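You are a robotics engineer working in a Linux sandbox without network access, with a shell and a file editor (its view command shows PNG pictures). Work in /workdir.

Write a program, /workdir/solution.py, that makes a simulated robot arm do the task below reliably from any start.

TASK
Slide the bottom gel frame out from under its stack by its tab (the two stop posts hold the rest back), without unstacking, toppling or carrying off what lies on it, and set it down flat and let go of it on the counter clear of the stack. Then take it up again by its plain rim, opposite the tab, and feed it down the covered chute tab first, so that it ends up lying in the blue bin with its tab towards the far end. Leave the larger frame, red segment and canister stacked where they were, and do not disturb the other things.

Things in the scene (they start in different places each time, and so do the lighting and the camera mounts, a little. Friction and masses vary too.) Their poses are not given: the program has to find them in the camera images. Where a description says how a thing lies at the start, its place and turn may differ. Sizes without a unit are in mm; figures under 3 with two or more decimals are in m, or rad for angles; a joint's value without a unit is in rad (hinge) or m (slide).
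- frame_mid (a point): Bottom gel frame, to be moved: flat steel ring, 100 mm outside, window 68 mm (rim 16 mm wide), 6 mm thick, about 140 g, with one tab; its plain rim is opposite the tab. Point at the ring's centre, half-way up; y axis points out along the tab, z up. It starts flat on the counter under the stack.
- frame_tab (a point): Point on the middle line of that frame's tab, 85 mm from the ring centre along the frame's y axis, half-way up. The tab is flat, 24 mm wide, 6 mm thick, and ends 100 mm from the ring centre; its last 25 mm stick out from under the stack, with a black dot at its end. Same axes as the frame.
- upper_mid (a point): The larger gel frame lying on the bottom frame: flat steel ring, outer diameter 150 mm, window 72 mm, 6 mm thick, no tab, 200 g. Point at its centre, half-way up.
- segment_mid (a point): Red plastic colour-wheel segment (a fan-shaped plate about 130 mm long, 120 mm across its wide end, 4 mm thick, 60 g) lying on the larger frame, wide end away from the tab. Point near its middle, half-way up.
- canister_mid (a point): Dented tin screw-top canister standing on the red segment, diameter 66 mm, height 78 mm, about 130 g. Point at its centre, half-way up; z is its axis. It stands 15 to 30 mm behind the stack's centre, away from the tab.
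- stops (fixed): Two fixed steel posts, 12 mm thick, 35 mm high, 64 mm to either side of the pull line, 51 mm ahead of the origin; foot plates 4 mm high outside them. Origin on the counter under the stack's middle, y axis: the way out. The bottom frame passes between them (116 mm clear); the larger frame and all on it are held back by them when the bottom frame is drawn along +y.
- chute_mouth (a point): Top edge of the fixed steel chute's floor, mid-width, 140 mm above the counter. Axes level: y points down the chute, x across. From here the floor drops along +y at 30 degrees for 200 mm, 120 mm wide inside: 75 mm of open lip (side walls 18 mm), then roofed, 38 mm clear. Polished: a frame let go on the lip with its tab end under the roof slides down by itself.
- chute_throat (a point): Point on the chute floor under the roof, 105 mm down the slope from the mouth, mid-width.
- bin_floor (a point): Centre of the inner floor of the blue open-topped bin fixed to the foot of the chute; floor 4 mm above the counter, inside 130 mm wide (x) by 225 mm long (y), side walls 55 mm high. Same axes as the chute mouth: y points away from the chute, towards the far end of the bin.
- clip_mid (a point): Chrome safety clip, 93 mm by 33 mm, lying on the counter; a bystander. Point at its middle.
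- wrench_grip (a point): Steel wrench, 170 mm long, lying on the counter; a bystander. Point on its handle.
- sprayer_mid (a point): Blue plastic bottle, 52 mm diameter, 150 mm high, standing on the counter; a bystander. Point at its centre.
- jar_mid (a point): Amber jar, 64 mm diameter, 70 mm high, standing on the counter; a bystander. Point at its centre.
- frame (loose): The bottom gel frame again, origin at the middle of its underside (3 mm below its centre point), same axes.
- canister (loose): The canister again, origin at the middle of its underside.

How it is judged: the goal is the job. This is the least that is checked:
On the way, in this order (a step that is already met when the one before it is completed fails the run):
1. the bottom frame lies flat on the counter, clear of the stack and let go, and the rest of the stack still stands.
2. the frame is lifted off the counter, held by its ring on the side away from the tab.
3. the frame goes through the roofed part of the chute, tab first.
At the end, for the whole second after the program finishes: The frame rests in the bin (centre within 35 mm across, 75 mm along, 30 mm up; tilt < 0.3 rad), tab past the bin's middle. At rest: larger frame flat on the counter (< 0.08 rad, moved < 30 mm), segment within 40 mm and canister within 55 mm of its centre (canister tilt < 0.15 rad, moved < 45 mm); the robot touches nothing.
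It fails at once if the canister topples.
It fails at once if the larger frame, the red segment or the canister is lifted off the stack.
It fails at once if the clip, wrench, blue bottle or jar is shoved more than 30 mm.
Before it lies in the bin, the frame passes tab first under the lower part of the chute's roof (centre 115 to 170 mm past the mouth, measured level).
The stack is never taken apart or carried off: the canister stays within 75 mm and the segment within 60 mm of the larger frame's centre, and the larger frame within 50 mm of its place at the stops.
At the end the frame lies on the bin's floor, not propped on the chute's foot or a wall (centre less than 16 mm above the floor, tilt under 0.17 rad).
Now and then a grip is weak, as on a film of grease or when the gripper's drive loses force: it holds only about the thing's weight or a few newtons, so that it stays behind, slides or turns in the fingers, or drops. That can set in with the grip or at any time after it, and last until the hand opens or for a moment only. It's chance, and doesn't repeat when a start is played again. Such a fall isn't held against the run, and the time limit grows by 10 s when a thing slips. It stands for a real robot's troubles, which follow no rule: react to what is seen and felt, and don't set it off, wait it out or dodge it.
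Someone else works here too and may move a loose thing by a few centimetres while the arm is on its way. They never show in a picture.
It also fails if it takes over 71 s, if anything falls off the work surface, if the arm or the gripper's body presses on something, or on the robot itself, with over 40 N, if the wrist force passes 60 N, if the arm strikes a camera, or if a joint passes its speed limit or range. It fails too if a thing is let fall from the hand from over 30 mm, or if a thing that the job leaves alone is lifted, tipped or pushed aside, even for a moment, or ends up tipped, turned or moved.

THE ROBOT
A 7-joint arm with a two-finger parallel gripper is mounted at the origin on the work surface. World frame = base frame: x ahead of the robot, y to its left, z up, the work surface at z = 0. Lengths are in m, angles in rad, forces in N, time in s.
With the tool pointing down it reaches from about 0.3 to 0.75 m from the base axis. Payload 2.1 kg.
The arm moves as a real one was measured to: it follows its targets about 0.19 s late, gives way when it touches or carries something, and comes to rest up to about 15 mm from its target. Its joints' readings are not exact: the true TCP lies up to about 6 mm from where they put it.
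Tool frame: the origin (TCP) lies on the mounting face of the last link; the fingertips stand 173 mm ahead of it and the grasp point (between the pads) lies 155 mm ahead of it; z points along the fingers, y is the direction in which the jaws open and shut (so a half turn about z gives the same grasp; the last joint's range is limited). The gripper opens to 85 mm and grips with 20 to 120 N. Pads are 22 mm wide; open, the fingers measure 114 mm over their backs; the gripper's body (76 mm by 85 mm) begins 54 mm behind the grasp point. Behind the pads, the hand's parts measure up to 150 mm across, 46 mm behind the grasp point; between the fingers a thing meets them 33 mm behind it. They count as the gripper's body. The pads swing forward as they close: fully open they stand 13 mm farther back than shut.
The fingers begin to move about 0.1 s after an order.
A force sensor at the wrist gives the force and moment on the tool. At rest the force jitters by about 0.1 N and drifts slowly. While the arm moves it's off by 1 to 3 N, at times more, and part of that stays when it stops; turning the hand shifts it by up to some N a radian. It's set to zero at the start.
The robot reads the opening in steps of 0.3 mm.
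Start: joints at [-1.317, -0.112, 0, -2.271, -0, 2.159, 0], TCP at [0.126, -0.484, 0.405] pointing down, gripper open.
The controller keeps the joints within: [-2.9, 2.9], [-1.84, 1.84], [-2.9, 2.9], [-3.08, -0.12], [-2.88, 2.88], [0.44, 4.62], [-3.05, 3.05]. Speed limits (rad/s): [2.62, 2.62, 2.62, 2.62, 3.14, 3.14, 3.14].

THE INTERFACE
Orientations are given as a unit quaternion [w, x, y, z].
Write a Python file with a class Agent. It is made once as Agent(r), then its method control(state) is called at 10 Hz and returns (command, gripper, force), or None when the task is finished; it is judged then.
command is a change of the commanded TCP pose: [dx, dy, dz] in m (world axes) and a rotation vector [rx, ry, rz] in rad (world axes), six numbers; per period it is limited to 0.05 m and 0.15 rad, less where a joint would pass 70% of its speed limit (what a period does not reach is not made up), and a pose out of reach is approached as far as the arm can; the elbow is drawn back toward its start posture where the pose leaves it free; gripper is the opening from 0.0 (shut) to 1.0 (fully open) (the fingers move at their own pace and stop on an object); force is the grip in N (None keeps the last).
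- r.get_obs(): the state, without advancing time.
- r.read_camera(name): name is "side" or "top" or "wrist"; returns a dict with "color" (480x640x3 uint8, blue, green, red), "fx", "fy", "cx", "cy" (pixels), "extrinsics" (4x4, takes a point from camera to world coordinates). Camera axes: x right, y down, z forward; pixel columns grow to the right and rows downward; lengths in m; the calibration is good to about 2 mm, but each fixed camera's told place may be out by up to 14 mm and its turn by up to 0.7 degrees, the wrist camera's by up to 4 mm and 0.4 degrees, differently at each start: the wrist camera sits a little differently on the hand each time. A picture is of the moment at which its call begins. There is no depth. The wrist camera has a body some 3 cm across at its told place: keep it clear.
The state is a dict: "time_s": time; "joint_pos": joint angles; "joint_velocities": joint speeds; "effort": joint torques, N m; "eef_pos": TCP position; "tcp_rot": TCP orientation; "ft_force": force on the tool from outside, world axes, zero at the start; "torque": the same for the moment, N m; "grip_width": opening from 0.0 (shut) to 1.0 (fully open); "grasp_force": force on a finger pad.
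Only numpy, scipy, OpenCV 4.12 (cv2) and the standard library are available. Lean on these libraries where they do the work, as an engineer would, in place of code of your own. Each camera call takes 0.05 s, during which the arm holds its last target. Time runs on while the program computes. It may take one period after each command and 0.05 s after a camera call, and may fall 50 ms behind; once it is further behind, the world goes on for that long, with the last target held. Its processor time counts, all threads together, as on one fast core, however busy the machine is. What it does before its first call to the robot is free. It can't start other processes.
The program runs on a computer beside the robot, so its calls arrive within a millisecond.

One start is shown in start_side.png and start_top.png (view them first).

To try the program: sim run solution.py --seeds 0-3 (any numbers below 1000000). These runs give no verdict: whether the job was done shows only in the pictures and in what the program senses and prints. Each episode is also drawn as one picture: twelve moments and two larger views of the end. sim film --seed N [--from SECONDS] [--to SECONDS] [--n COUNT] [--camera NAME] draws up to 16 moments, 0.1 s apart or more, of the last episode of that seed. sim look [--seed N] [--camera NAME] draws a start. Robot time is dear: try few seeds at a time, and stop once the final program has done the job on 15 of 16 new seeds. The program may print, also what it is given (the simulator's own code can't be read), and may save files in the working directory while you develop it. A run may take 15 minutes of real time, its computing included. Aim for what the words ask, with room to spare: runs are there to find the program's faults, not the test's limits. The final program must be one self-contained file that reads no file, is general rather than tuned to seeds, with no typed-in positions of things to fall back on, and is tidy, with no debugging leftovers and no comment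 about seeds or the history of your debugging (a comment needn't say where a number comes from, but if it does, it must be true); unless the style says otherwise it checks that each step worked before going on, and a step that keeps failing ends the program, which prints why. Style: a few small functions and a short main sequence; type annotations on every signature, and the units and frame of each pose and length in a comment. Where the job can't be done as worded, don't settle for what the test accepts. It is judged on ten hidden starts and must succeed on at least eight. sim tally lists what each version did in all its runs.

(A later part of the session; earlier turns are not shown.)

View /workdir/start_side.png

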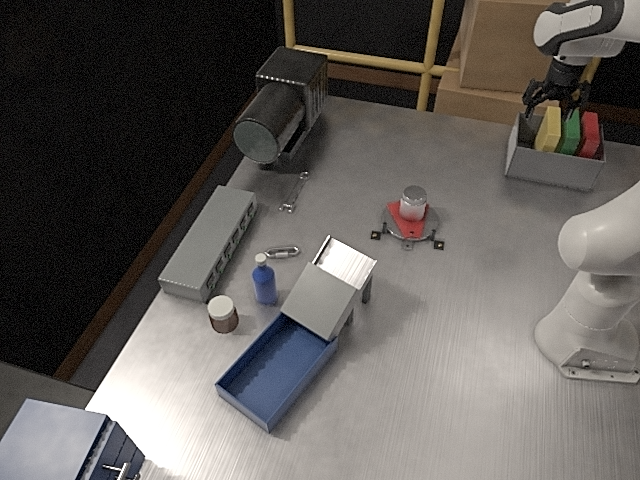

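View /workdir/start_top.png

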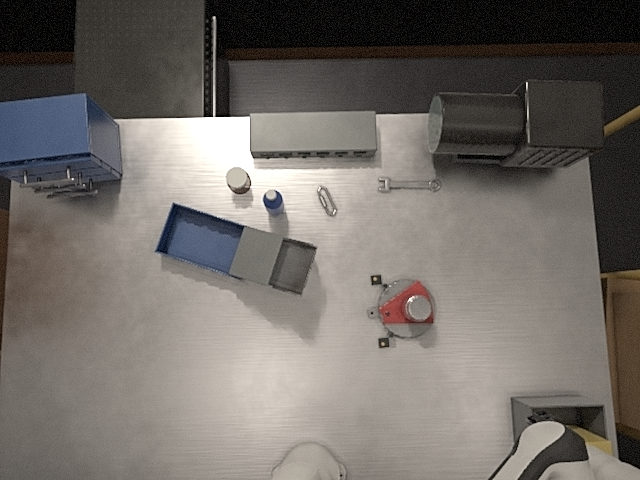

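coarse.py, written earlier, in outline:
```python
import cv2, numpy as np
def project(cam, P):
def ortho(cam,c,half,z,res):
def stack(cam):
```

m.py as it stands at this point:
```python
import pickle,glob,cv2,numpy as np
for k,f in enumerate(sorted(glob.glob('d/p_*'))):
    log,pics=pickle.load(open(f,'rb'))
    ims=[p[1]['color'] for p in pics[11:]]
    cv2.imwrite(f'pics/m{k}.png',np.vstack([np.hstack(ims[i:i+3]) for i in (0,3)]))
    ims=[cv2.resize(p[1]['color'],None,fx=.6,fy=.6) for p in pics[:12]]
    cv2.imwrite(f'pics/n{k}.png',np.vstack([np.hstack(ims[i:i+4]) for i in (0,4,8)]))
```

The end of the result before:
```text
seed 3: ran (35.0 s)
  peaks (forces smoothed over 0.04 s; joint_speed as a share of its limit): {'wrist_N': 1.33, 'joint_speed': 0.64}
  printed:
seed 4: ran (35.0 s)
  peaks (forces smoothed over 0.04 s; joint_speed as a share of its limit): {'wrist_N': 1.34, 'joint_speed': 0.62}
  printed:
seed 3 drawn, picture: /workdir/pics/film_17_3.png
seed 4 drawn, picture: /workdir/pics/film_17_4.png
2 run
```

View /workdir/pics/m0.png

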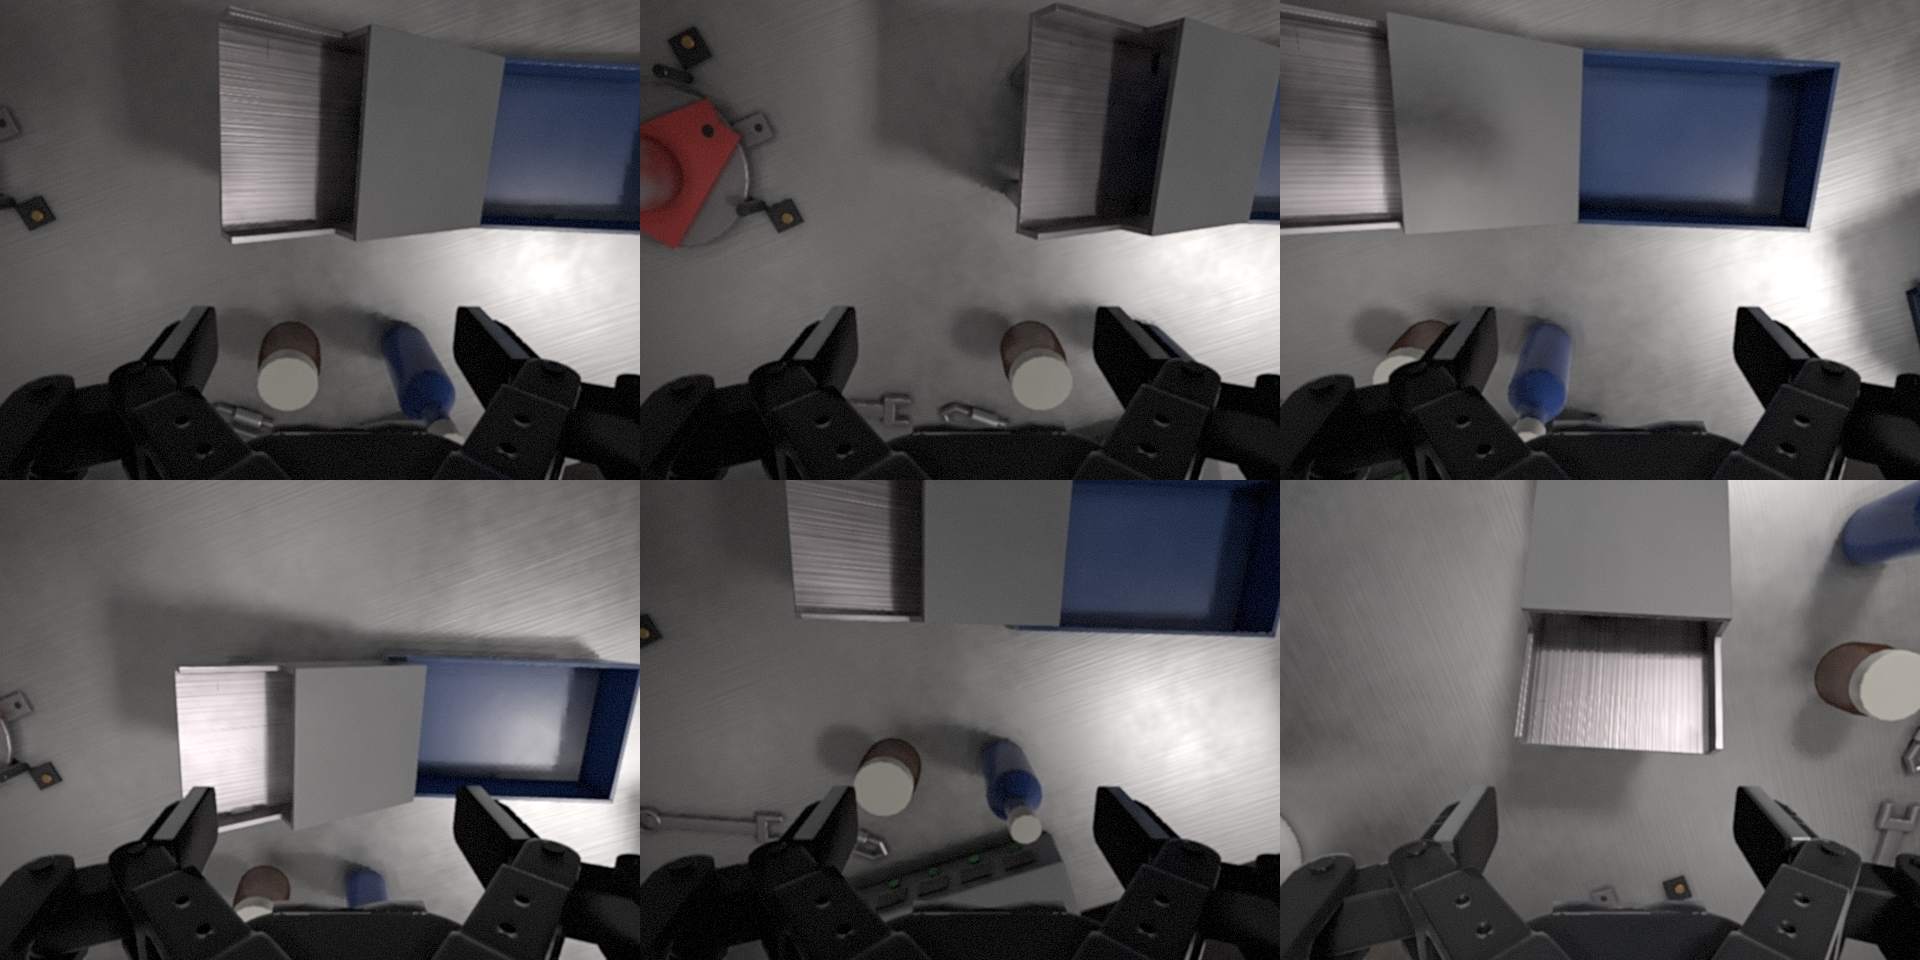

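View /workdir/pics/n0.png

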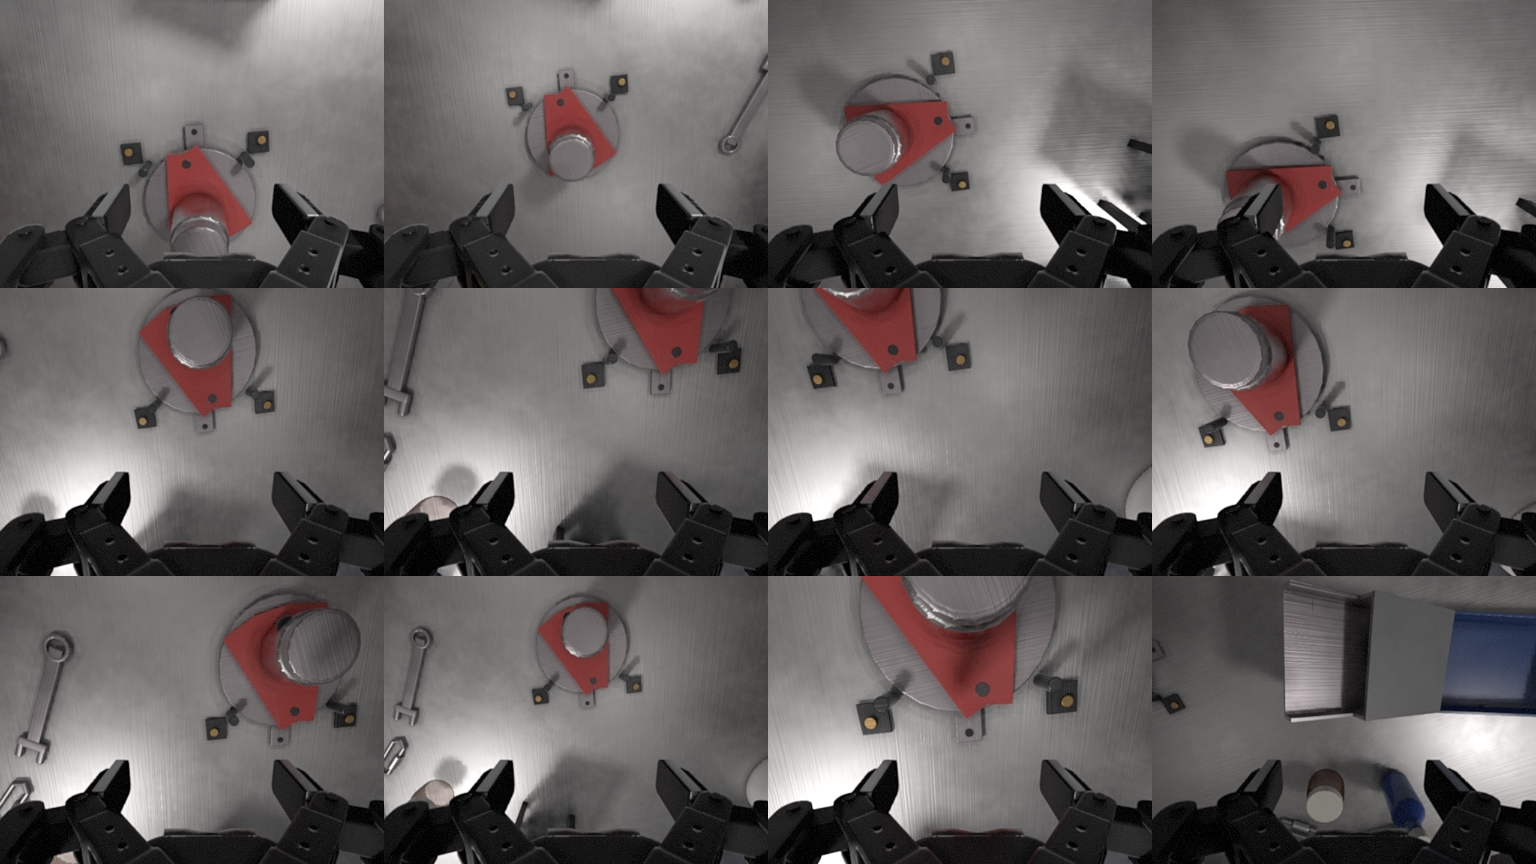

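```bash
cd /workdir; cat > ba.py <<'E'
import pickle,glob,cv2,numpy as np
from coarse import *
from scipy.spatial.transform import Rotation as Rot
from scipy.optimize import least_squares
np.set_printoptions(precision=2,suppress=True,linewidth=150)
def pl(cam,uv,z):
    T=cam['extrinsics'];d=T[:3,:3]@[(uv[0]-cam['cx'])/cam['fx'],(uv[1]-cam['cy'])/cam['fy'],1];return (T[:3,3]+d*(z-T[2,3])/d[2])
for k,f in enumerate(sorted(glob.glob('d/p_*'))):
    log,pics=pickle.load(open(f,'rb')); obs=[]
    for p in pics[1:12]:
        h=cv2.cvtColor(p[1]['color'],cv2.COLOR_BGR2HSV)
        m=((h[...,0]>10)&(h[...,0]<28)&(h[...,1]>90)&(h[...,2]>50)).astype(np.uint8)
        n,l,s,ce=cv2.connectedComponentsWithStats(m); i=1+np.argsort(-s[1:,4])[:2]
        P=np.array([pl(p[1],ce[j],.01) for j in i]); o=np.argsort(P[:,0])
        if abs(np.linalg.norm(P[0]-P[1])-.17)>.01: continue
        obs.append((p[1],ce[i[o]])); P0=P[o]; print(P0.ravel()*1e3, np.linalg.norm(P[0]-P[1])*1e3)
    print(p[1]['cx'],p[1]['cy'],p[1]['fx'])
    for free in ([0]*6+[0,0],[1]*6+[0,0],[1]*6+[1,0],[1]*6+[1,1]):
        fr=np.array(free,bool)
        def res(x):
            y=np.zeros(8);y[fr]=x[6:];P=x[:6].reshape(2,3);r=[]
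            for cam,uv in obs:
                T=cam['extrinsics'];q=Rot.from_rotvec(y[3:6]).inv().apply((P-T[:3,3])@T[:3,:3]-y[:3]);n=q[:,:2]/q[:,2:]
                n=n*(1+y[6]*(n**2).sum(1,keepdims=True))*(1+y[7])
                r.append((n*cam['fx']+[cam['cx'],cam['cy']]-uv).ravel())
            return np.r_[np.concatenate(r),y[:3]*100]
        s=least_squares(res,np.r_[P0.ravel(),np.zeros(fr.sum())]);y=np.zeros(8);y[fr]=s.x[6:]
        print('rms',np.sqrt(np.mean(s.fun**2)).round(2),s.x[:6]*1e3,np.linalg.norm(s.x[:3]-s.x[3:6])*1e3,y[:3]*1e3,np.degrees(y[3:6]),y[6:]*100)
E
python3 ba.py
```

```text
[ 298.12 -214.83   10.    467.84 -197.71   10.  ] 170.58618779910412
[ 301.34 -214.55   10.    472.21 -196.7    10.  ] 171.79900987899333
[ 300.63 -211.68   10.    472.46 -193.66   10.  ] 172.76350313919906
[ 303.12 -213.64   10.    473.18 -195.72   10.  ] 171.00643322888064
[ 305.57 -213.49   10.    475.75 -196.29   10.  ] 171.04502474275384
[ 303.6  -210.31   10.    476.2  -192.18   10.  ] 173.5433602718815
[ 301.51 -211.18   10.    472.05 -193.04   10.  ] 171.49938333925022
[ 303.61 -214.53   10.    473.25 -197.32   10.  ] 170.51207408315275
[ 303.07 -214.97   10.    472.94 -198.42   10.  ] 170.6693161909193
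[ 303.67 -210.2    10.    473.84 -191.97   10.  ] 171.1486452278314
319.77822796946583 244.97119743628448 389.12868860450845
rms 2.47 [ 301.79 -212.14    6.79  473.2  -194.74   10.09] 172.32238130192331 [0. 0. 0.] [0. 0. 0.] [0. 0.]
rms 0.87 [ 299.81 -211.18    4.14  472.39 -198.07    7.97] 173.11250450589526 [ 2.54 -8.38  0.37] [-1.21 -0.3   1.38] [0. 0.]
rms 0.87 [ 299.82 -211.18    4.25  472.38 -198.07    8.07] 173.10215838071576 [ 2.56 -8.35  0.34] [-1.21 -0.3   1.38] [-0.07  0.  ]
rms 0.86 [ 299.78 -211.16    4.53  472.38 -198.07    8.6 ] 173.1382844709301 [ 2.61 -8.32  1.81] [-1.23 -0.31  1.38] [ 0.13 -0.75]
[ 488.63 -182.57   10.    656.33 -198.59   10.  ] 168.46479710366202
[ 489.47 -181.9    10.    658.78 -197.82   10.  ] 170.0627707944323
Traceback (most recent call last):
  File "/workdir/ba.py", line 15, in <module>
    if abs(np.linalg.norm(P[0]-P[1])-.17)>.01: continue
                               ~^^^
IndexError: index 1 is out of bounds for axis 0 with size 1
```

```bash
cd /workdir; cat > ba.py <<'E'
import pickle,glob,cv2,numpy as np
from coarse import *
from scipy.spatial.transform import Rotation as Rot
from scipy.optimize import least_squares
np.set_printoptions(precision=2,suppress=True,linewidth=170)
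def fk(q):
    a=[0,0,0,.0825,-.0825,0,.088];d=[.333,0,.316,0,.384,0,.107];al=np.array([0,-1,1,1,-1,1,1])*np.pi/2;T=np.eye(4)
    for i in range(7):
        c,s,ca,sa=np.cos(q[i]),np.sin(q[i]),np.cos(al[i]),np.sin(al[i])
        T=T@np.array([[c,-s,0,a[i]],[s*ca,c*ca,-sa,-d[i]*sa],[s*sa,c*sa,ca,d[i]*ca],[0,0,0,1]])
    return T
def pl(cam,uv,z):
    T=cam['extrinsics'];d=T[:3,:3]@[(uv[0]-cam['cx'])/cam['fx'],(uv[1]-cam['cy'])/cam['fy'],1];return (T[:3,3]+d*(z-T[2,3])/d[2])
for k,f in enumerate(sorted(glob.glob('d/p_*'))):
    log,pics=pickle.load(open(f,'rb')); obs=[]
    for p in pics[1:12]:
        h=cv2.cvtColor(p[1]['color'],cv2.COLOR_BGR2HSV)
        m=((h[...,0]>10)&(h[...,0]<28)&(h[...,1]>90)&(h[...,2]>50)).astype(np.uint8)
        n,l,s,ce=cv2.connectedComponentsWithStats(m); i=1+np.argsort(-s[1:,4])[:2]
        if n<3: continue
        P=np.array([pl(p[1],ce[j],.01) for j in i]); o=np.argsort(P[:,0])
        if abs(np.linalg.norm(P[0]-P[1])-.17)>.01: continue
        q=p[4]['joint_pos']
        obs.append((p[1],ce[i[o]],q,np.linalg.inv(fk(q))@p[1]['extrinsics'])); P0=P[o]; print(P0.ravel()*1e3, np.linalg.norm(P[0]-P[1])*1e3,np.degrees(np.arctan2(*(P0[1]-P0[0])[1::-1])),(fk(q)[:3,3]-p[4]['eef_pos'])*1e3,q,p[4]['joint_velocities'])
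    for free in ([1]*6+[0,0]+[0]*7,[0]*6+[0,0]+[1]*7,[1]*6+[0,0]+[1]*7,[1]*15):
        fr=np.array(free,bool)
        def res(x):
            y=np.zeros(15);y[fr]=x[6:];P=x[:6].reshape(2,3);r=[]
            for cam,uv,qq,M in obs:
                T=fk(qq+y[8:])@M;q=Rot.from_rotvec(y[3:6]).inv().apply((P-T[:3,3])@T[:3,:3]-y[:3]);n=q[:,:2]/q[:,2:]
                n=n*(1+y[6]*(n**2).sum(1,keepdims=True))*(1+y[7])
                r.append((n*cam['fx']+[cam['cx'],cam['cy']]-uv).ravel())
            return np.r_[np.concatenate(r),y[:3]*100,y[8:]*30,y[3:6]*30]
        s=least_squares(res,np.r_[P0.ravel(),np.zeros(fr.sum())]);y=np.zeros(15);y[fr]=s.x[6:]
        print('rms',np.sqrt(np.mean(s.fun**2)).round(2),s.x[:6]*1e3,np.linalg.norm(s.x[:3]-s.x[3:6])*1e3,y[:3]*1e3,np.degrees(y[3:6]),y[6:8]*100,np.degrees(y[8:]))
    print(s.fun[:4*len(obs)].reshape(-1,4))
E
python3 ba.py
```

```text
[ 298.12 -214.83   10.    467.84 -197.71   10.  ] 170.58618779910412 5.759786524035767 [-0. -0.  0.] [-0.75 -0.19  0.16 -2.33  0.04  2.15  0.96] [ 0.05  0.   -0.05 -0.   -0.01 -0.    0.  ]
[ 301.34 -214.55   10.    472.21 -196.7    10.  ] 171.79900987899333 5.964481286875498 [-0. -0.  0.] [-0.49 -0.19  0.04 -2.49  0.02  2.28 -0.45] [ 0.01 -0.   -0.01  0.   -0.   -0.   -0.01]
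[ 300.63 -211.68   10.    472.46 -193.66   10.  ] 172.76350313919906 5.98807471516674 [-0. -0.  0.] [-0.51 -0.36 -0.03 -2.74 -0.    2.36 -0.52] [ 0.  0.  0. -0. -0.  0. -0.]
[ 303.12 -213.64   10.    473.18 -195.72   10.  ] 171.00643322888064 6.0150396989369534 [-0. -0.  0.] [-0.33 -0.23 -0.13 -2.53 -0.03  2.32 -1.98] [-0.   -0.   -0.    0.    0.    0.   -0.01]
[ 305.57 -213.49   10.    475.75 -196.29   10.  ] 171.04502474275384 5.773600461884427 [-0. -0.  0.] [-0.27  0.03  0.   -2.31 -0.01  2.33 -1.83] [ 0. -0.  0.  0. -0.  0.  0.]
[ 303.6  -210.31   10.    476.2  -192.18   10.  ] 173.5433602718815 5.993819549548053 [-0. -0.  0.] [-0.36 -0.54 -0.07 -2.88 -0.03  2.35 -1.94] [-0.  0. -0.  0.  0.  0. -0.]
[ 301.51 -211.18   10.    472.05 -193.04   10.  ] 171.49938333925022 6.0711765283746235 [-0. -0.  0.] [-0.47 -0.41 -0.16 -2.78 -0.07  2.35 -2.11] [-0.03 -0.    0.02 -0.    0.    0.   -0.01]
[ 303.61 -214.53   10.    473.25 -197.32   10.  ] 170.51207408315275 5.794090989702463 [-0. -0.  0.] [-0.41  0.11  0.   -2.23 -0.01  2.34 -1.98] [ 0. -0.  0.  0.  0. -0.  0.]
[ 303.07 -214.97   10.    472.94 -198.42   10.  ] 170.6693161909193 5.563513230058986 [-0. -0. -0.] [-0.43 -0.32 -0.02 -2.37 -0.01  2.05 -1.99] [ 0.   -0.   -0.   -0.01  0.    0.   -0.  ]
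[ 303.67 -210.2    10.    473.84 -191.97   10.  ] 171.1486452278314 6.11585444436373 [-0. -0. -0.] [-0.43  0.03  0.01 -2.61 -0.01  2.63 -1.99] [ 0. -0. -0. -0.  0.  0.  0.]
rms 0.8 [ 299.82 -211.18    4.28  472.38 -198.05    8.1 ] 173.10697301081626 [ 2.54 -8.28  0.26] [-1.19 -0.3   1.38] [0. 0.] [0. 0. 0. 0. 0. 0. 0.]
rms 0.55 [ 295.47 -204.66    3.56  467.07 -191.99    3.  ] 172.07238287433077 [0. 0. 0.] [0. 0. 0.] [0. 0.] [ 0.    0.63 -0.2  -0.03  0.81 -0.49  0.89]
rms 0.27 [ 299.69 -203.2     9.25  471.   -187.99    9.69] 171.98364148622932 [0.74 1.63 1.42] [0.35 0.07 0.14] [0. 0.] [ 0.   -0.59  0.21 -0.24  1.12 -0.68  0.14]
rms 0.25 [ 300.2  -203.06   11.13  471.53 -187.62   11.98] 172.03333215722483 [0.62 1.97 1.99] [0.37 0.1  0.12] [ 0.17 -0.69] [-0.   -0.79  0.25 -0.34  1.17 -0.64  0.11]
[[-0.07  0.04  0.11  0.13]
 [ 0.59  0.06  0.09 -0.21]
 [-0.16  0.15 -0.45 -0.26]
 [ 0.34  0.32 -0.16 -0.03]
 [-0.1  -0.39  0.22  0.25]
 [-0.46  0.25  0.29 -0.27]
 [ 0.27  0.3  -0.34 -0.14]
 [-0.15 -0.42 -0.08  0.2 ]
 [ 0.36 -0.18 -0.26  0.17]
 [ 0.05 -0.2  -0.05  0.23]]
[ 488.63 -182.57   10.    656.33 -198.59   10.  ] 168.46479710366202 -5.454502893729586 [-0. -0.  0.] [-0.59  0.15  0.18 -1.93 -0.05  2.08  1.2 ] [ 0.07  0.   -0.06  0.    0.01  0.    0.  ]
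[ 489.47 -181.9    10.    658.78 -197.82   10.  ] 170.0627707944323 -5.373630857752862 [ 0. -0.  0.] [-0.48  0.15  0.19 -2.08 -0.05  2.2  -0.25] [ 0.06  0.   -0.06 -0.   -0.    0.   -0.01]
[ 491.94 -182.61   10.    661.28 -198.33   10.  ] 170.0636714320498 -5.303942850353906 [ 0. -0.  0.] [-0.39  0.12  0.09 -2.11 -0.02  2.25 -1.83] [ 0.01 -0.   -0.   -0.   -0.   -0.   -0.01]
[ 495.83 -183.11   10.    664.7  -199.07   10.  ] 169.61588848047668 -5.398485627547818 [ 0. -0. -0.] [-0.25  0.4   0.09 -1.8  -0.02  2.21 -1.72] [ 0.   -0.   -0.01  0.01  0.   -0.01  0.  ]
[ 492.83 -177.98   10.    660.37 -193.2    10.  ] 168.23039206278847 -5.188561594800826 [ 0. -0.  0.] [-0.26 -0.12  0.03 -2.49 -0.01  2.35 -1.78] [-0. -0.  0. -0. -0.  0.  0.]
[ 489.67 -180.06   10.    658.69 -195.21   10.  ] 169.6983133041074 -5.1209946911695825 [-0. -0.  0.] [-0.34 -0.07 -0.06 -2.44 -0.01  2.36 -1.94] [-0.  0. -0.  0.  0.  0. -0.]
[ 493.85 -185.35   10.    661.71 -201.21   10.  ] 168.61005742618428 -5.4000954865632425 [ 0. -0.  0.] [-0.29  0.45  0.01 -1.72 -0.01  2.18 -1.85] [-0.   -0.   -0.    0.01 -0.   -0.01  0.  ]
[ 492.13 -185.08   10.    661.53 -201.26   10.  ] 170.17030872652992 -5.455127352473924 [ 0. -0.  0.] [-0.3   0.06  0.   -1.96 -0.01  2.01 -1.85] [ 0.   -0.   -0.   -0.01  0.    0.   -0.  ]
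[ 493.07 -180.37   10.    660.45 -195.06   10.  ] 168.03121179265986 -5.015732340033342 [-0. -0.  0.] [-0.28  0.33  0.01 -2.17 -0.01  2.48 -1.84] [ 0. -0. -0. -0.  0.  0. -0.]
rms 0.64 [ 489.99 -180.96    9.26  661.25 -201.69    9.8 ] 172.51869681012207 [ 2.72 -5.91 -6.3 ] [-1.14 -0.41  1.56] [0. 0.] [0. 0. 0. 0. 0. 0. 0.]
rms 0.55 [ 488.77 -172.52    0.24  660.54 -191.44   -1.07] 172.81080859985144 [0. 0. 0.] [0. 0. 0.] [0. 0.] [ 0.    0.26  0.25 -0.12  0.88 -0.17  0.7 ]
rms 0.34 [ 490.2  -168.83    4.54  661.75 -186.22    3.21] 172.4309955764289 [ 1.3   3.   -0.08] [ 0.37 -0.07  0.09] [0. 0.] [ 0.    0.09  0.47  0.14  1.17 -0.57  0.15]
rms 0.29 [ 489.58 -169.4     3.06  661.09 -187.04    1.74] 172.4189255633677 [-0.19  1.93 -0.3 ] [0.17 0.13 0.21] [-1.05  0.11] [ 0.    0.16  0.44 -0.12  1.09 -0.25  0.15]
[[-0.43 -0.11  0.4   0.04]
 [-0.13  0.11  0.03  0.05]
 [-0.13 -0.26  0.11 -0.2 ]
 [-0.28  0.08  0.47 -0.05]
 [ 0.32 -0.28 -0.87  0.26]
 [-0.44  0.25  1.05  0.02]
 [ 0.01  0.12 -0.37  0.3 ]
 [ 0.22  0.14 -0.07 -0.04]
 [ 0.07 -0.01  0.04 -0.27]]
```

```bash
cd /workdir; cat > vis.py <<'E'
import cv2, numpy as np
from scipy.spatial.transform import Rotation as Rot
def polyline(*corners, step=.008):
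    out=[]
    for a,b in zip(np.array(corners[:-1],float),np.array(corners[1:],float)):
        L=np.linalg.norm(b-a); n=max(3,int(L/step)); u=(np.arange(n)[:,None]+.5)/n
        out.append(np.stack([a+(b-a)*u,np.tile((b-a)/L,(n,1))],1))
    return np.concatenate(out)
def circle(c,r,n):
    a=np.linspace(0,2*np.pi,n,endpoint=False); z=0*a
    return np.stack([c+r*np.stack([np.cos(a),np.sin(a),z],1),np.stack([-np.sin(a),np.cos(a),z],1)],1)
def project(cam,P):
    T=cam['extrinsics']; q=(P-T[:3,3])@T[:3,:3]
    return q[...,:2]/q[...,2:]*[cam['fx'],cam['fy']]+[cam['cx'],cam['cy']]
def field(cam,eps=.02):
    im=cv2.GaussianBlur(np.log(cam['color'].astype(np.float32)+20),(0,0),.9)
    gx,gy=cv2.Sobel(im,-1,1,0,scale=1/8),cv2.Sobel(im,-1,0,1,scale=1/8)
    m=np.ones((1,3))/3
    xx,yy,xy=(cv2.transform(a,m) for a in (gx*gx,gy*gy,gx*gy))
    return np.dstack([yy-xx,-2*xy])/(xx+yy+eps**2)[...,None]
def scores(cam,F,model,xyz,yaw):
    m=model@Rot.from_euler('z',yaw).as_matrix().T
    c=xyz.mean(0); t=project(cam,c+m[:,0]+1e-3*m[:,1])-project(cam,c+m[:,0]); a=2*np.arctan2(t[:,1],t[:,0])
    uv=project(cam,xyz[:,None]+m[:,0]).astype(np.float32)
    return (cv2.remap(F,uv,None,cv2.INTER_LINEAR)*np.stack([np.cos(a),np.sin(a)],1)).sum(2).mean(1)
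def draw(cam,model,pose,im=None,k=1):
    im=cam['color'].copy() if im is None else im
    for u in project(cam,model[:,0]@Rot.from_euler('z',pose[3]).as_matrix().T+pose[:3]): cv2.circle(im,tuple(np.round((u+.5)*k-.5).astype(int)),1,(0,255,0),-1)
    return im
E
cat > g.py <<'E'
import pickle,glob
from vis import *
from ba import fk
from coarse import bin_
from scipy.optimize import minimize
C,S=np.cos(np.pi/6),.5
def sl(x,s,n): return (x,s*C+n*S,-s*S+n*C)
def chute(w=.063,s0=.075,s1=.2,n=.041,bw=.068,y1=.39,bz=.057,wn=.018):
    return np.concatenate([polyline(sl(-w,s0,n),sl(w,s0,n),sl(w,s1,n),sl(-w,s1,n),sl(-w,s0,n),step=.0101),polyline(sl(-.06,0,0),sl(.06,0,0)),
      polyline(sl(w,0,wn),sl(w,.07,wn)),polyline(sl(-w,0,wn),sl(-w,.07,wn)),polyline((-bw,.22,bz-.14),(-bw,y1,bz-.14),(bw,y1,bz-.14),(bw,.22,bz-.14),step=.0101)])
for k,f in enumerate(sorted(glob.glob('d/p_*'))):
    log,pics=pickle.load(open(f,'rb'))
    _,b,_,_,a=bin_(pics[0][2]); a=np.radians(a); d=np.array([-np.sin(a),np.cos(a)]); m=b-d*.29
    cams=[]
    for p in pics[12:]:
        c=dict(p[1]);q=p[4]['joint_pos'];c['extrinsics']=fk(q+np.radians([0,0,.3,0,1.12,-.5,.15]))@np.linalg.inv(fk(q))@c['extrinsics'];cams.append(c)
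    pose=np.r_[m,.14,a]; g=np.array([.063,.075,.2,.041,.068,.39,.057,.018]); off=np.zeros((6,3))
    for sig in (10,5,2.5,1.2,.5):
        Fs=[cv2.GaussianBlur(field(c),(0,0),sig) for c in cams]
        def cost(x,g): M=chute(*g); return -np.mean([scores(c,F,M,(x[:3]+o)[None],x[3])[0] for c,F,o in zip(cams,Fs,off)])
        pose=minimize(lambda x:cost(x*[1,1,1,5],g),pose/[1,1,1,5],method='Nelder-Mead',options=dict(initial_simplex=pose/[1,1,1,5]+np.r_[np.zeros((1,4)),np.eye(4)*sig*.001],xatol=1e-4)).x*[1,1,1,5]
        for it in range(2):
          if sig<3:
            M=chute(*g)
            for i in range(6):
                o=off[i]+np.stack(np.meshgrid(*[np.arange(-3,4)*.0005]*3),-1).reshape(-1,3); off[i]=o[np.argmax(scores(cams[i],Fs[i],M,pose[:3]+o,pose[3]))]
          for j in (range(8) if sig<3 else [2,5]):
            c=[g+np.eye(8)[j]*e for e in np.linspace(-1,1,17)*max(sig,2)*.002]; g=min(c,key=lambda g:cost(pose,g))
        print(sig,pose*[1e3,1e3,1e3,57.3],g*1e3,cost(pose,g))
    print(off*1e3, (pose[:2]-b)@d)
    ims=[draw(c,chute(*g),pose+np.r_[o,0]) for c,o in zip(cams,off)]
    cv2.imwrite(f'pics/m{k}.png',np.vstack([np.hstack(ims[i:i+3]) for i in (0,3)]))
E
sed -i 's/^for k,f in enumerate(sorted(glob.glob(.d\/p_\*.))):/for k,f in enumerate(sorted(glob.glob("d\/p_*")) if __name__=="__main__" else []):/' ba.py; python3 g.py
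```

View /workdir/pics/m1.png

```text
10 [463.17  34.9  141.84 -20.05] [ 63.  75. 200.  41.  68. 395.  57.  18.] -0.18444046140057077
5 [464.41  35.13 141.29 -20.22] [ 63.    75.   200.    41.    68.   393.75  57.    18.  ] -0.29542922362204704
Traceback (most recent call last):
  File "/workdir/g.py", line 26, in <module>
    o=off[i]+np.stack(np.meshgrid(*[np.arange(-3,4)*.0005]*3),-1).reshape(-1,3); off[i]=o[np.argmax(scores(cams[i],Fs[i],M,pose[:3]+o,pose[3]))]
                                                                                                           ~~~~^^^
IndexError: list index out of range
```

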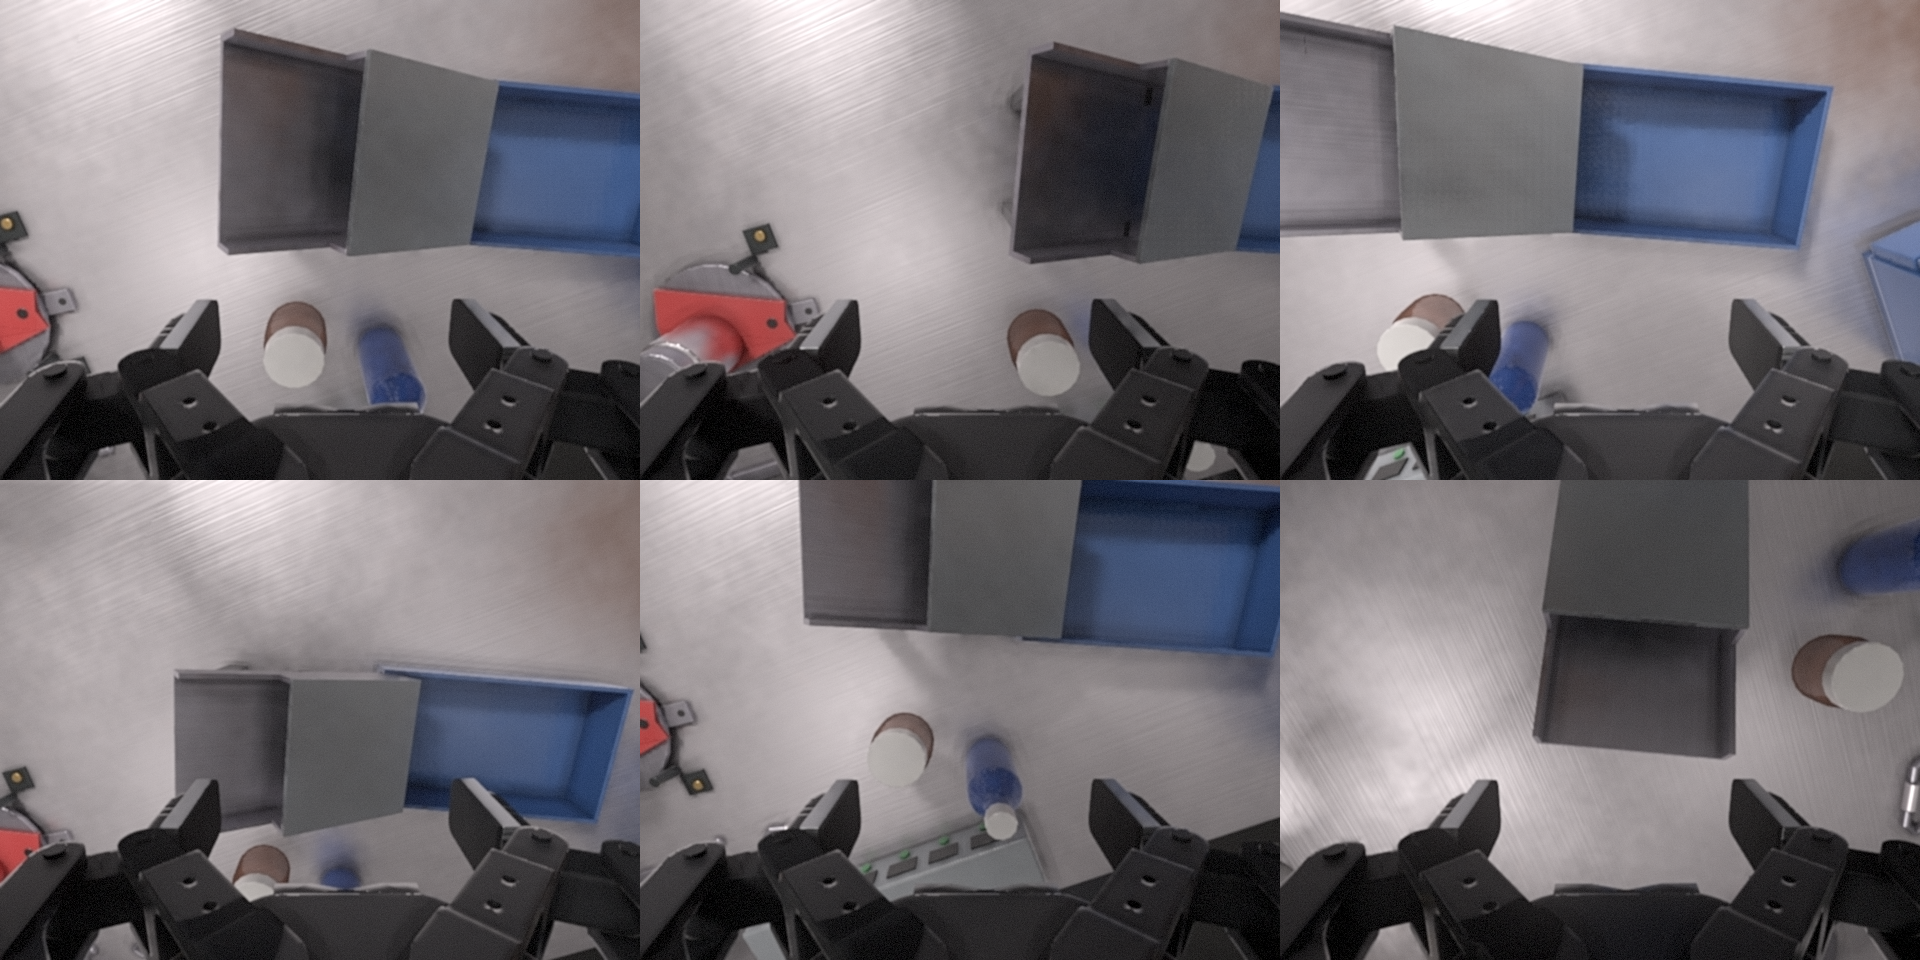

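```bash
cd /workdir; sed -i 's/pics\[12:\]/pics[11:]/' g.py; python3 g.py
```

View /workdir/pics/m1.png

```text
10 [463.19  34.68 142.16 -19.97] [ 63.   75.  200.   41.   68.  392.5  57.   18. ] -0.18879261377065235
5 [464.64  35.08 142.1  -20.13] [ 63.   75.  200.   41.   68.  392.5  57.   18. ] -0.30026619452470027
2.5 [465.42  35.01 142.61 -20.13] [ 63.62  75.   200.62  41.    66.75 391.88  57.    15.5 ] -0.4472950939622349
1.2 [465.77  35.08 142.99 -20.03] [ 63.62  75.   200.12  41.    67.25 391.38  55.5   17.5 ] -0.558635600526295
0.5 [465.87  35.09 142.96 -20.06] [ 63.62  75.   200.12  41.    67.75 391.38  55.    18.  ] -0.6048203767303489
[[ 0.   0.   1. ]
 [-0.5 -1.   1. ]
 [ 0.5  0.5  1. ]
 [ 0.   0.5  0.5]
 [ 0.5  0.   0.5]
 [ 0.   1.   1.5]] -0.29274047003368003
10 [504.01  82.21 133.04 -24.7 ] [ 63.   75.  200.   41.   68.  397.5  57.   18. ] -0.19048832411925343
5 [503.44  81.83 135.51 -24.77] [ 63.    75.   201.25  41.    68.   396.25  57.    18.  ] -0.3079969577078165
2.5 [503.54  81.71 137.7  -24.72] [ 63.62  74.38 201.25  41.    66.75 394.38  55.75  17.37] -0.4785788602364405
1.2 [503.51  81.67 138.   -24.79] [ 63.62  73.88 201.25  41.    66.25 393.88  55.25  17.88] -0.6063880074622194
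0.5 [503.71  81.66 137.86 -24.77] [ 63.62  73.88 201.25  41.    66.25 393.88  55.25  17.88] -0.6510029216384056
[[ 0.  -0.5  1. ]
 [-0.5  0.5  0.5]
 [ 0.5  0.  -1. ]
 [ 0.5  0.  -1.5]
 [ 0.5 -1.  -1.5]
 [ 0.5  1.5  0.5]] -0.29768276284389755
```

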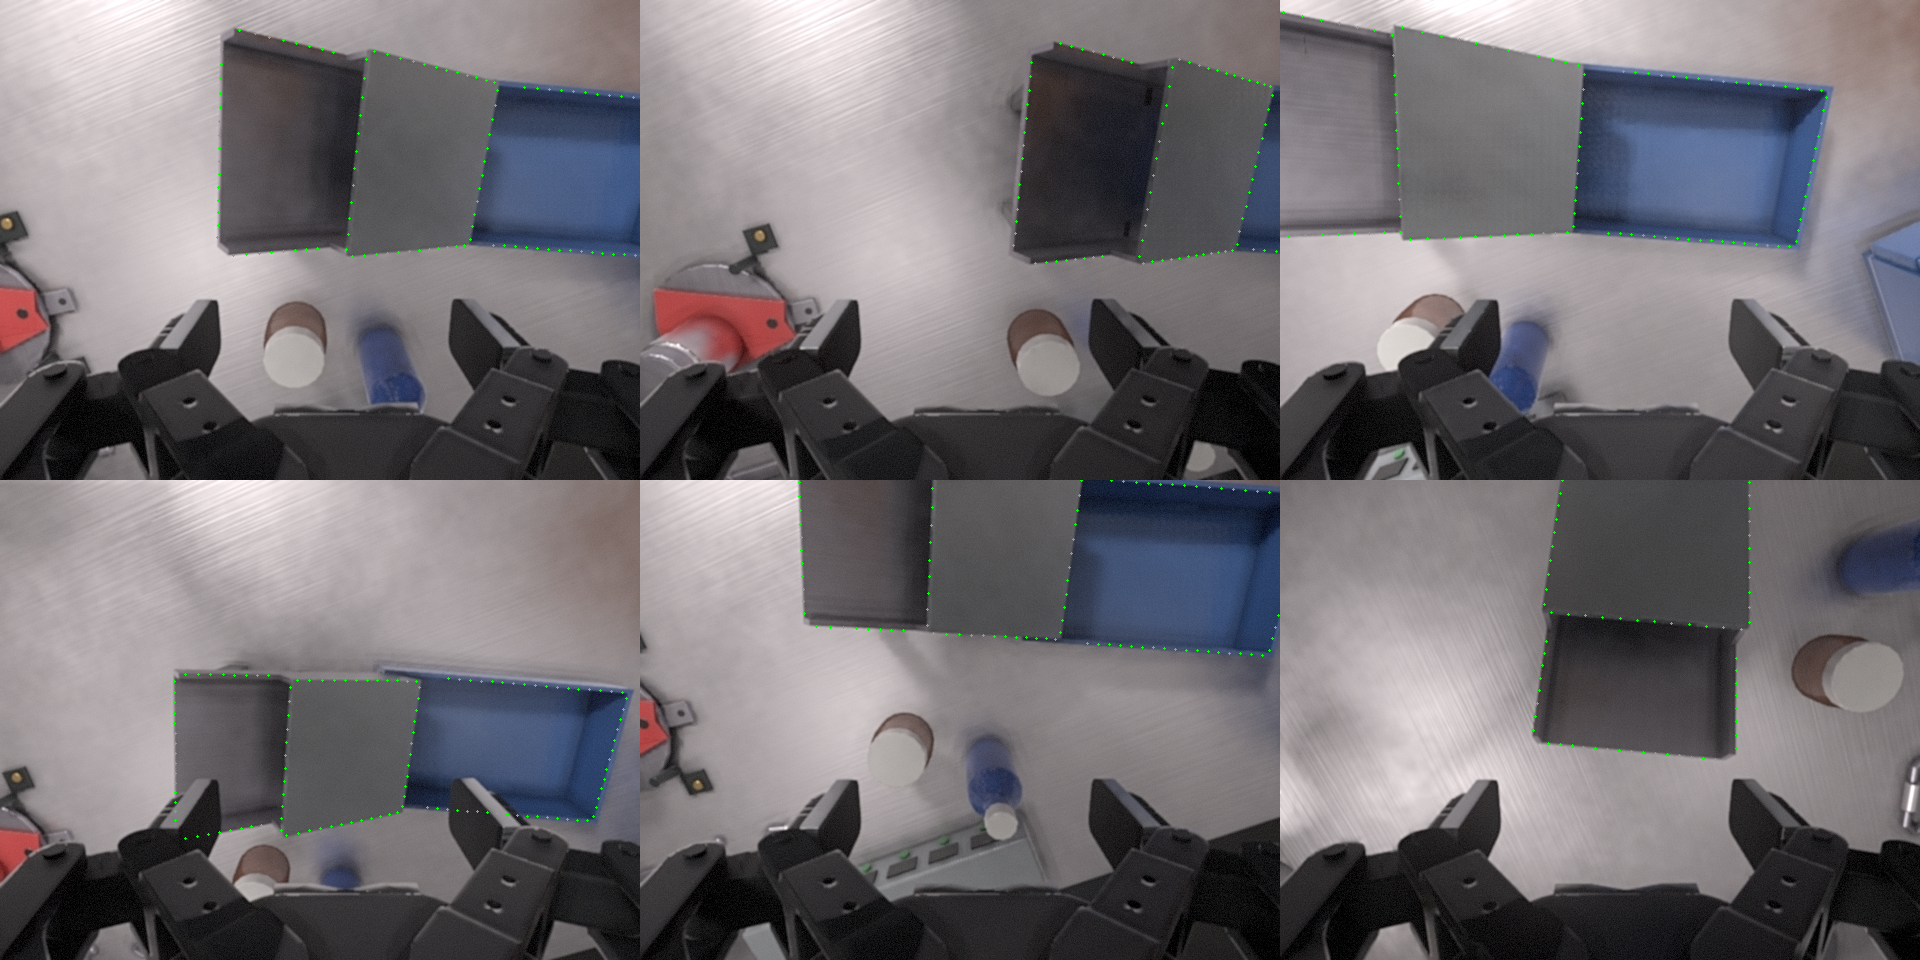

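```bash
cd /workdir; cat > g2.py <<'E'
import pickle,glob
from vis import *
np.set_printoptions(precision=1,suppress=True)
def tips(xt=-.008,yo=.0495,xs=-.0105,zb=.14):
    return np.concatenate([np.concatenate([polyline((.005,s*.0425,.16),(xt,s*.0425,.16),(xt,s*yo,.16),step=.001),polyline((xs,s*yo,.154),(xs,s*yo,zb),step=.002)]) for s in(-1,1)])
ims=[];cams=[]
for f in sorted(glob.glob('d/s_*')):
    d=pickle.load(open(f,'rb'));c=dict(d['wrist']);st=d['st'];T=np.eye(4);T[:3,:3]=Rot.from_quat(st['tcp_rot'],scalar_first=True).as_matrix();T[:3,3]=st['eef_pos']
    c['extrinsics']=np.linalg.inv(T)@c['extrinsics'];F=cv2.GaussianBlur(field(c),(0,0),.7)
    a=np.arange(-.007,.007,.00025);o=np.stack(np.meshgrid(a,a,[0.]),-1).reshape(-1,3);s=scores(c,F,tips(),o,0);b=o[s.argmax()];print(b*1e3,s.max().round(2))
    im=draw(c,tips(),np.r_[b,0],cv2.resize(c['color'],None,fx=3,fy=3),3)
    ims.append(np.hstack([im[870:1110,480:750],im[870:1110,1290:1620]]))
cv2.imwrite('pics/m0.png',np.vstack([np.hstack(ims[i:i+3]) for i in (0,3,6,9)]))
E
python3 g2.py
```

View /workdir/pics/m0.png

```text
[ 1.5 -0.7  0. ] 0.58
[-1.  0.  0.] 0.53
[ 1.5 -0.2  0. ] 0.68
[0.8 3.3 0. ] 0.65
[-1.   0.8  0. ] 0.58
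[0.5 0.5 0. ] 0.43
[ 3.8 -0.2  0. ] 0.68
[-0.5  1.8  0. ] 0.6
[0.3 2.  0. ] 0.63
[-0.5 -1.2  0. ] 0.56
[0.3 2.8 0. ] 0.69
[ 1.  -0.7  0. ] 0.72
```

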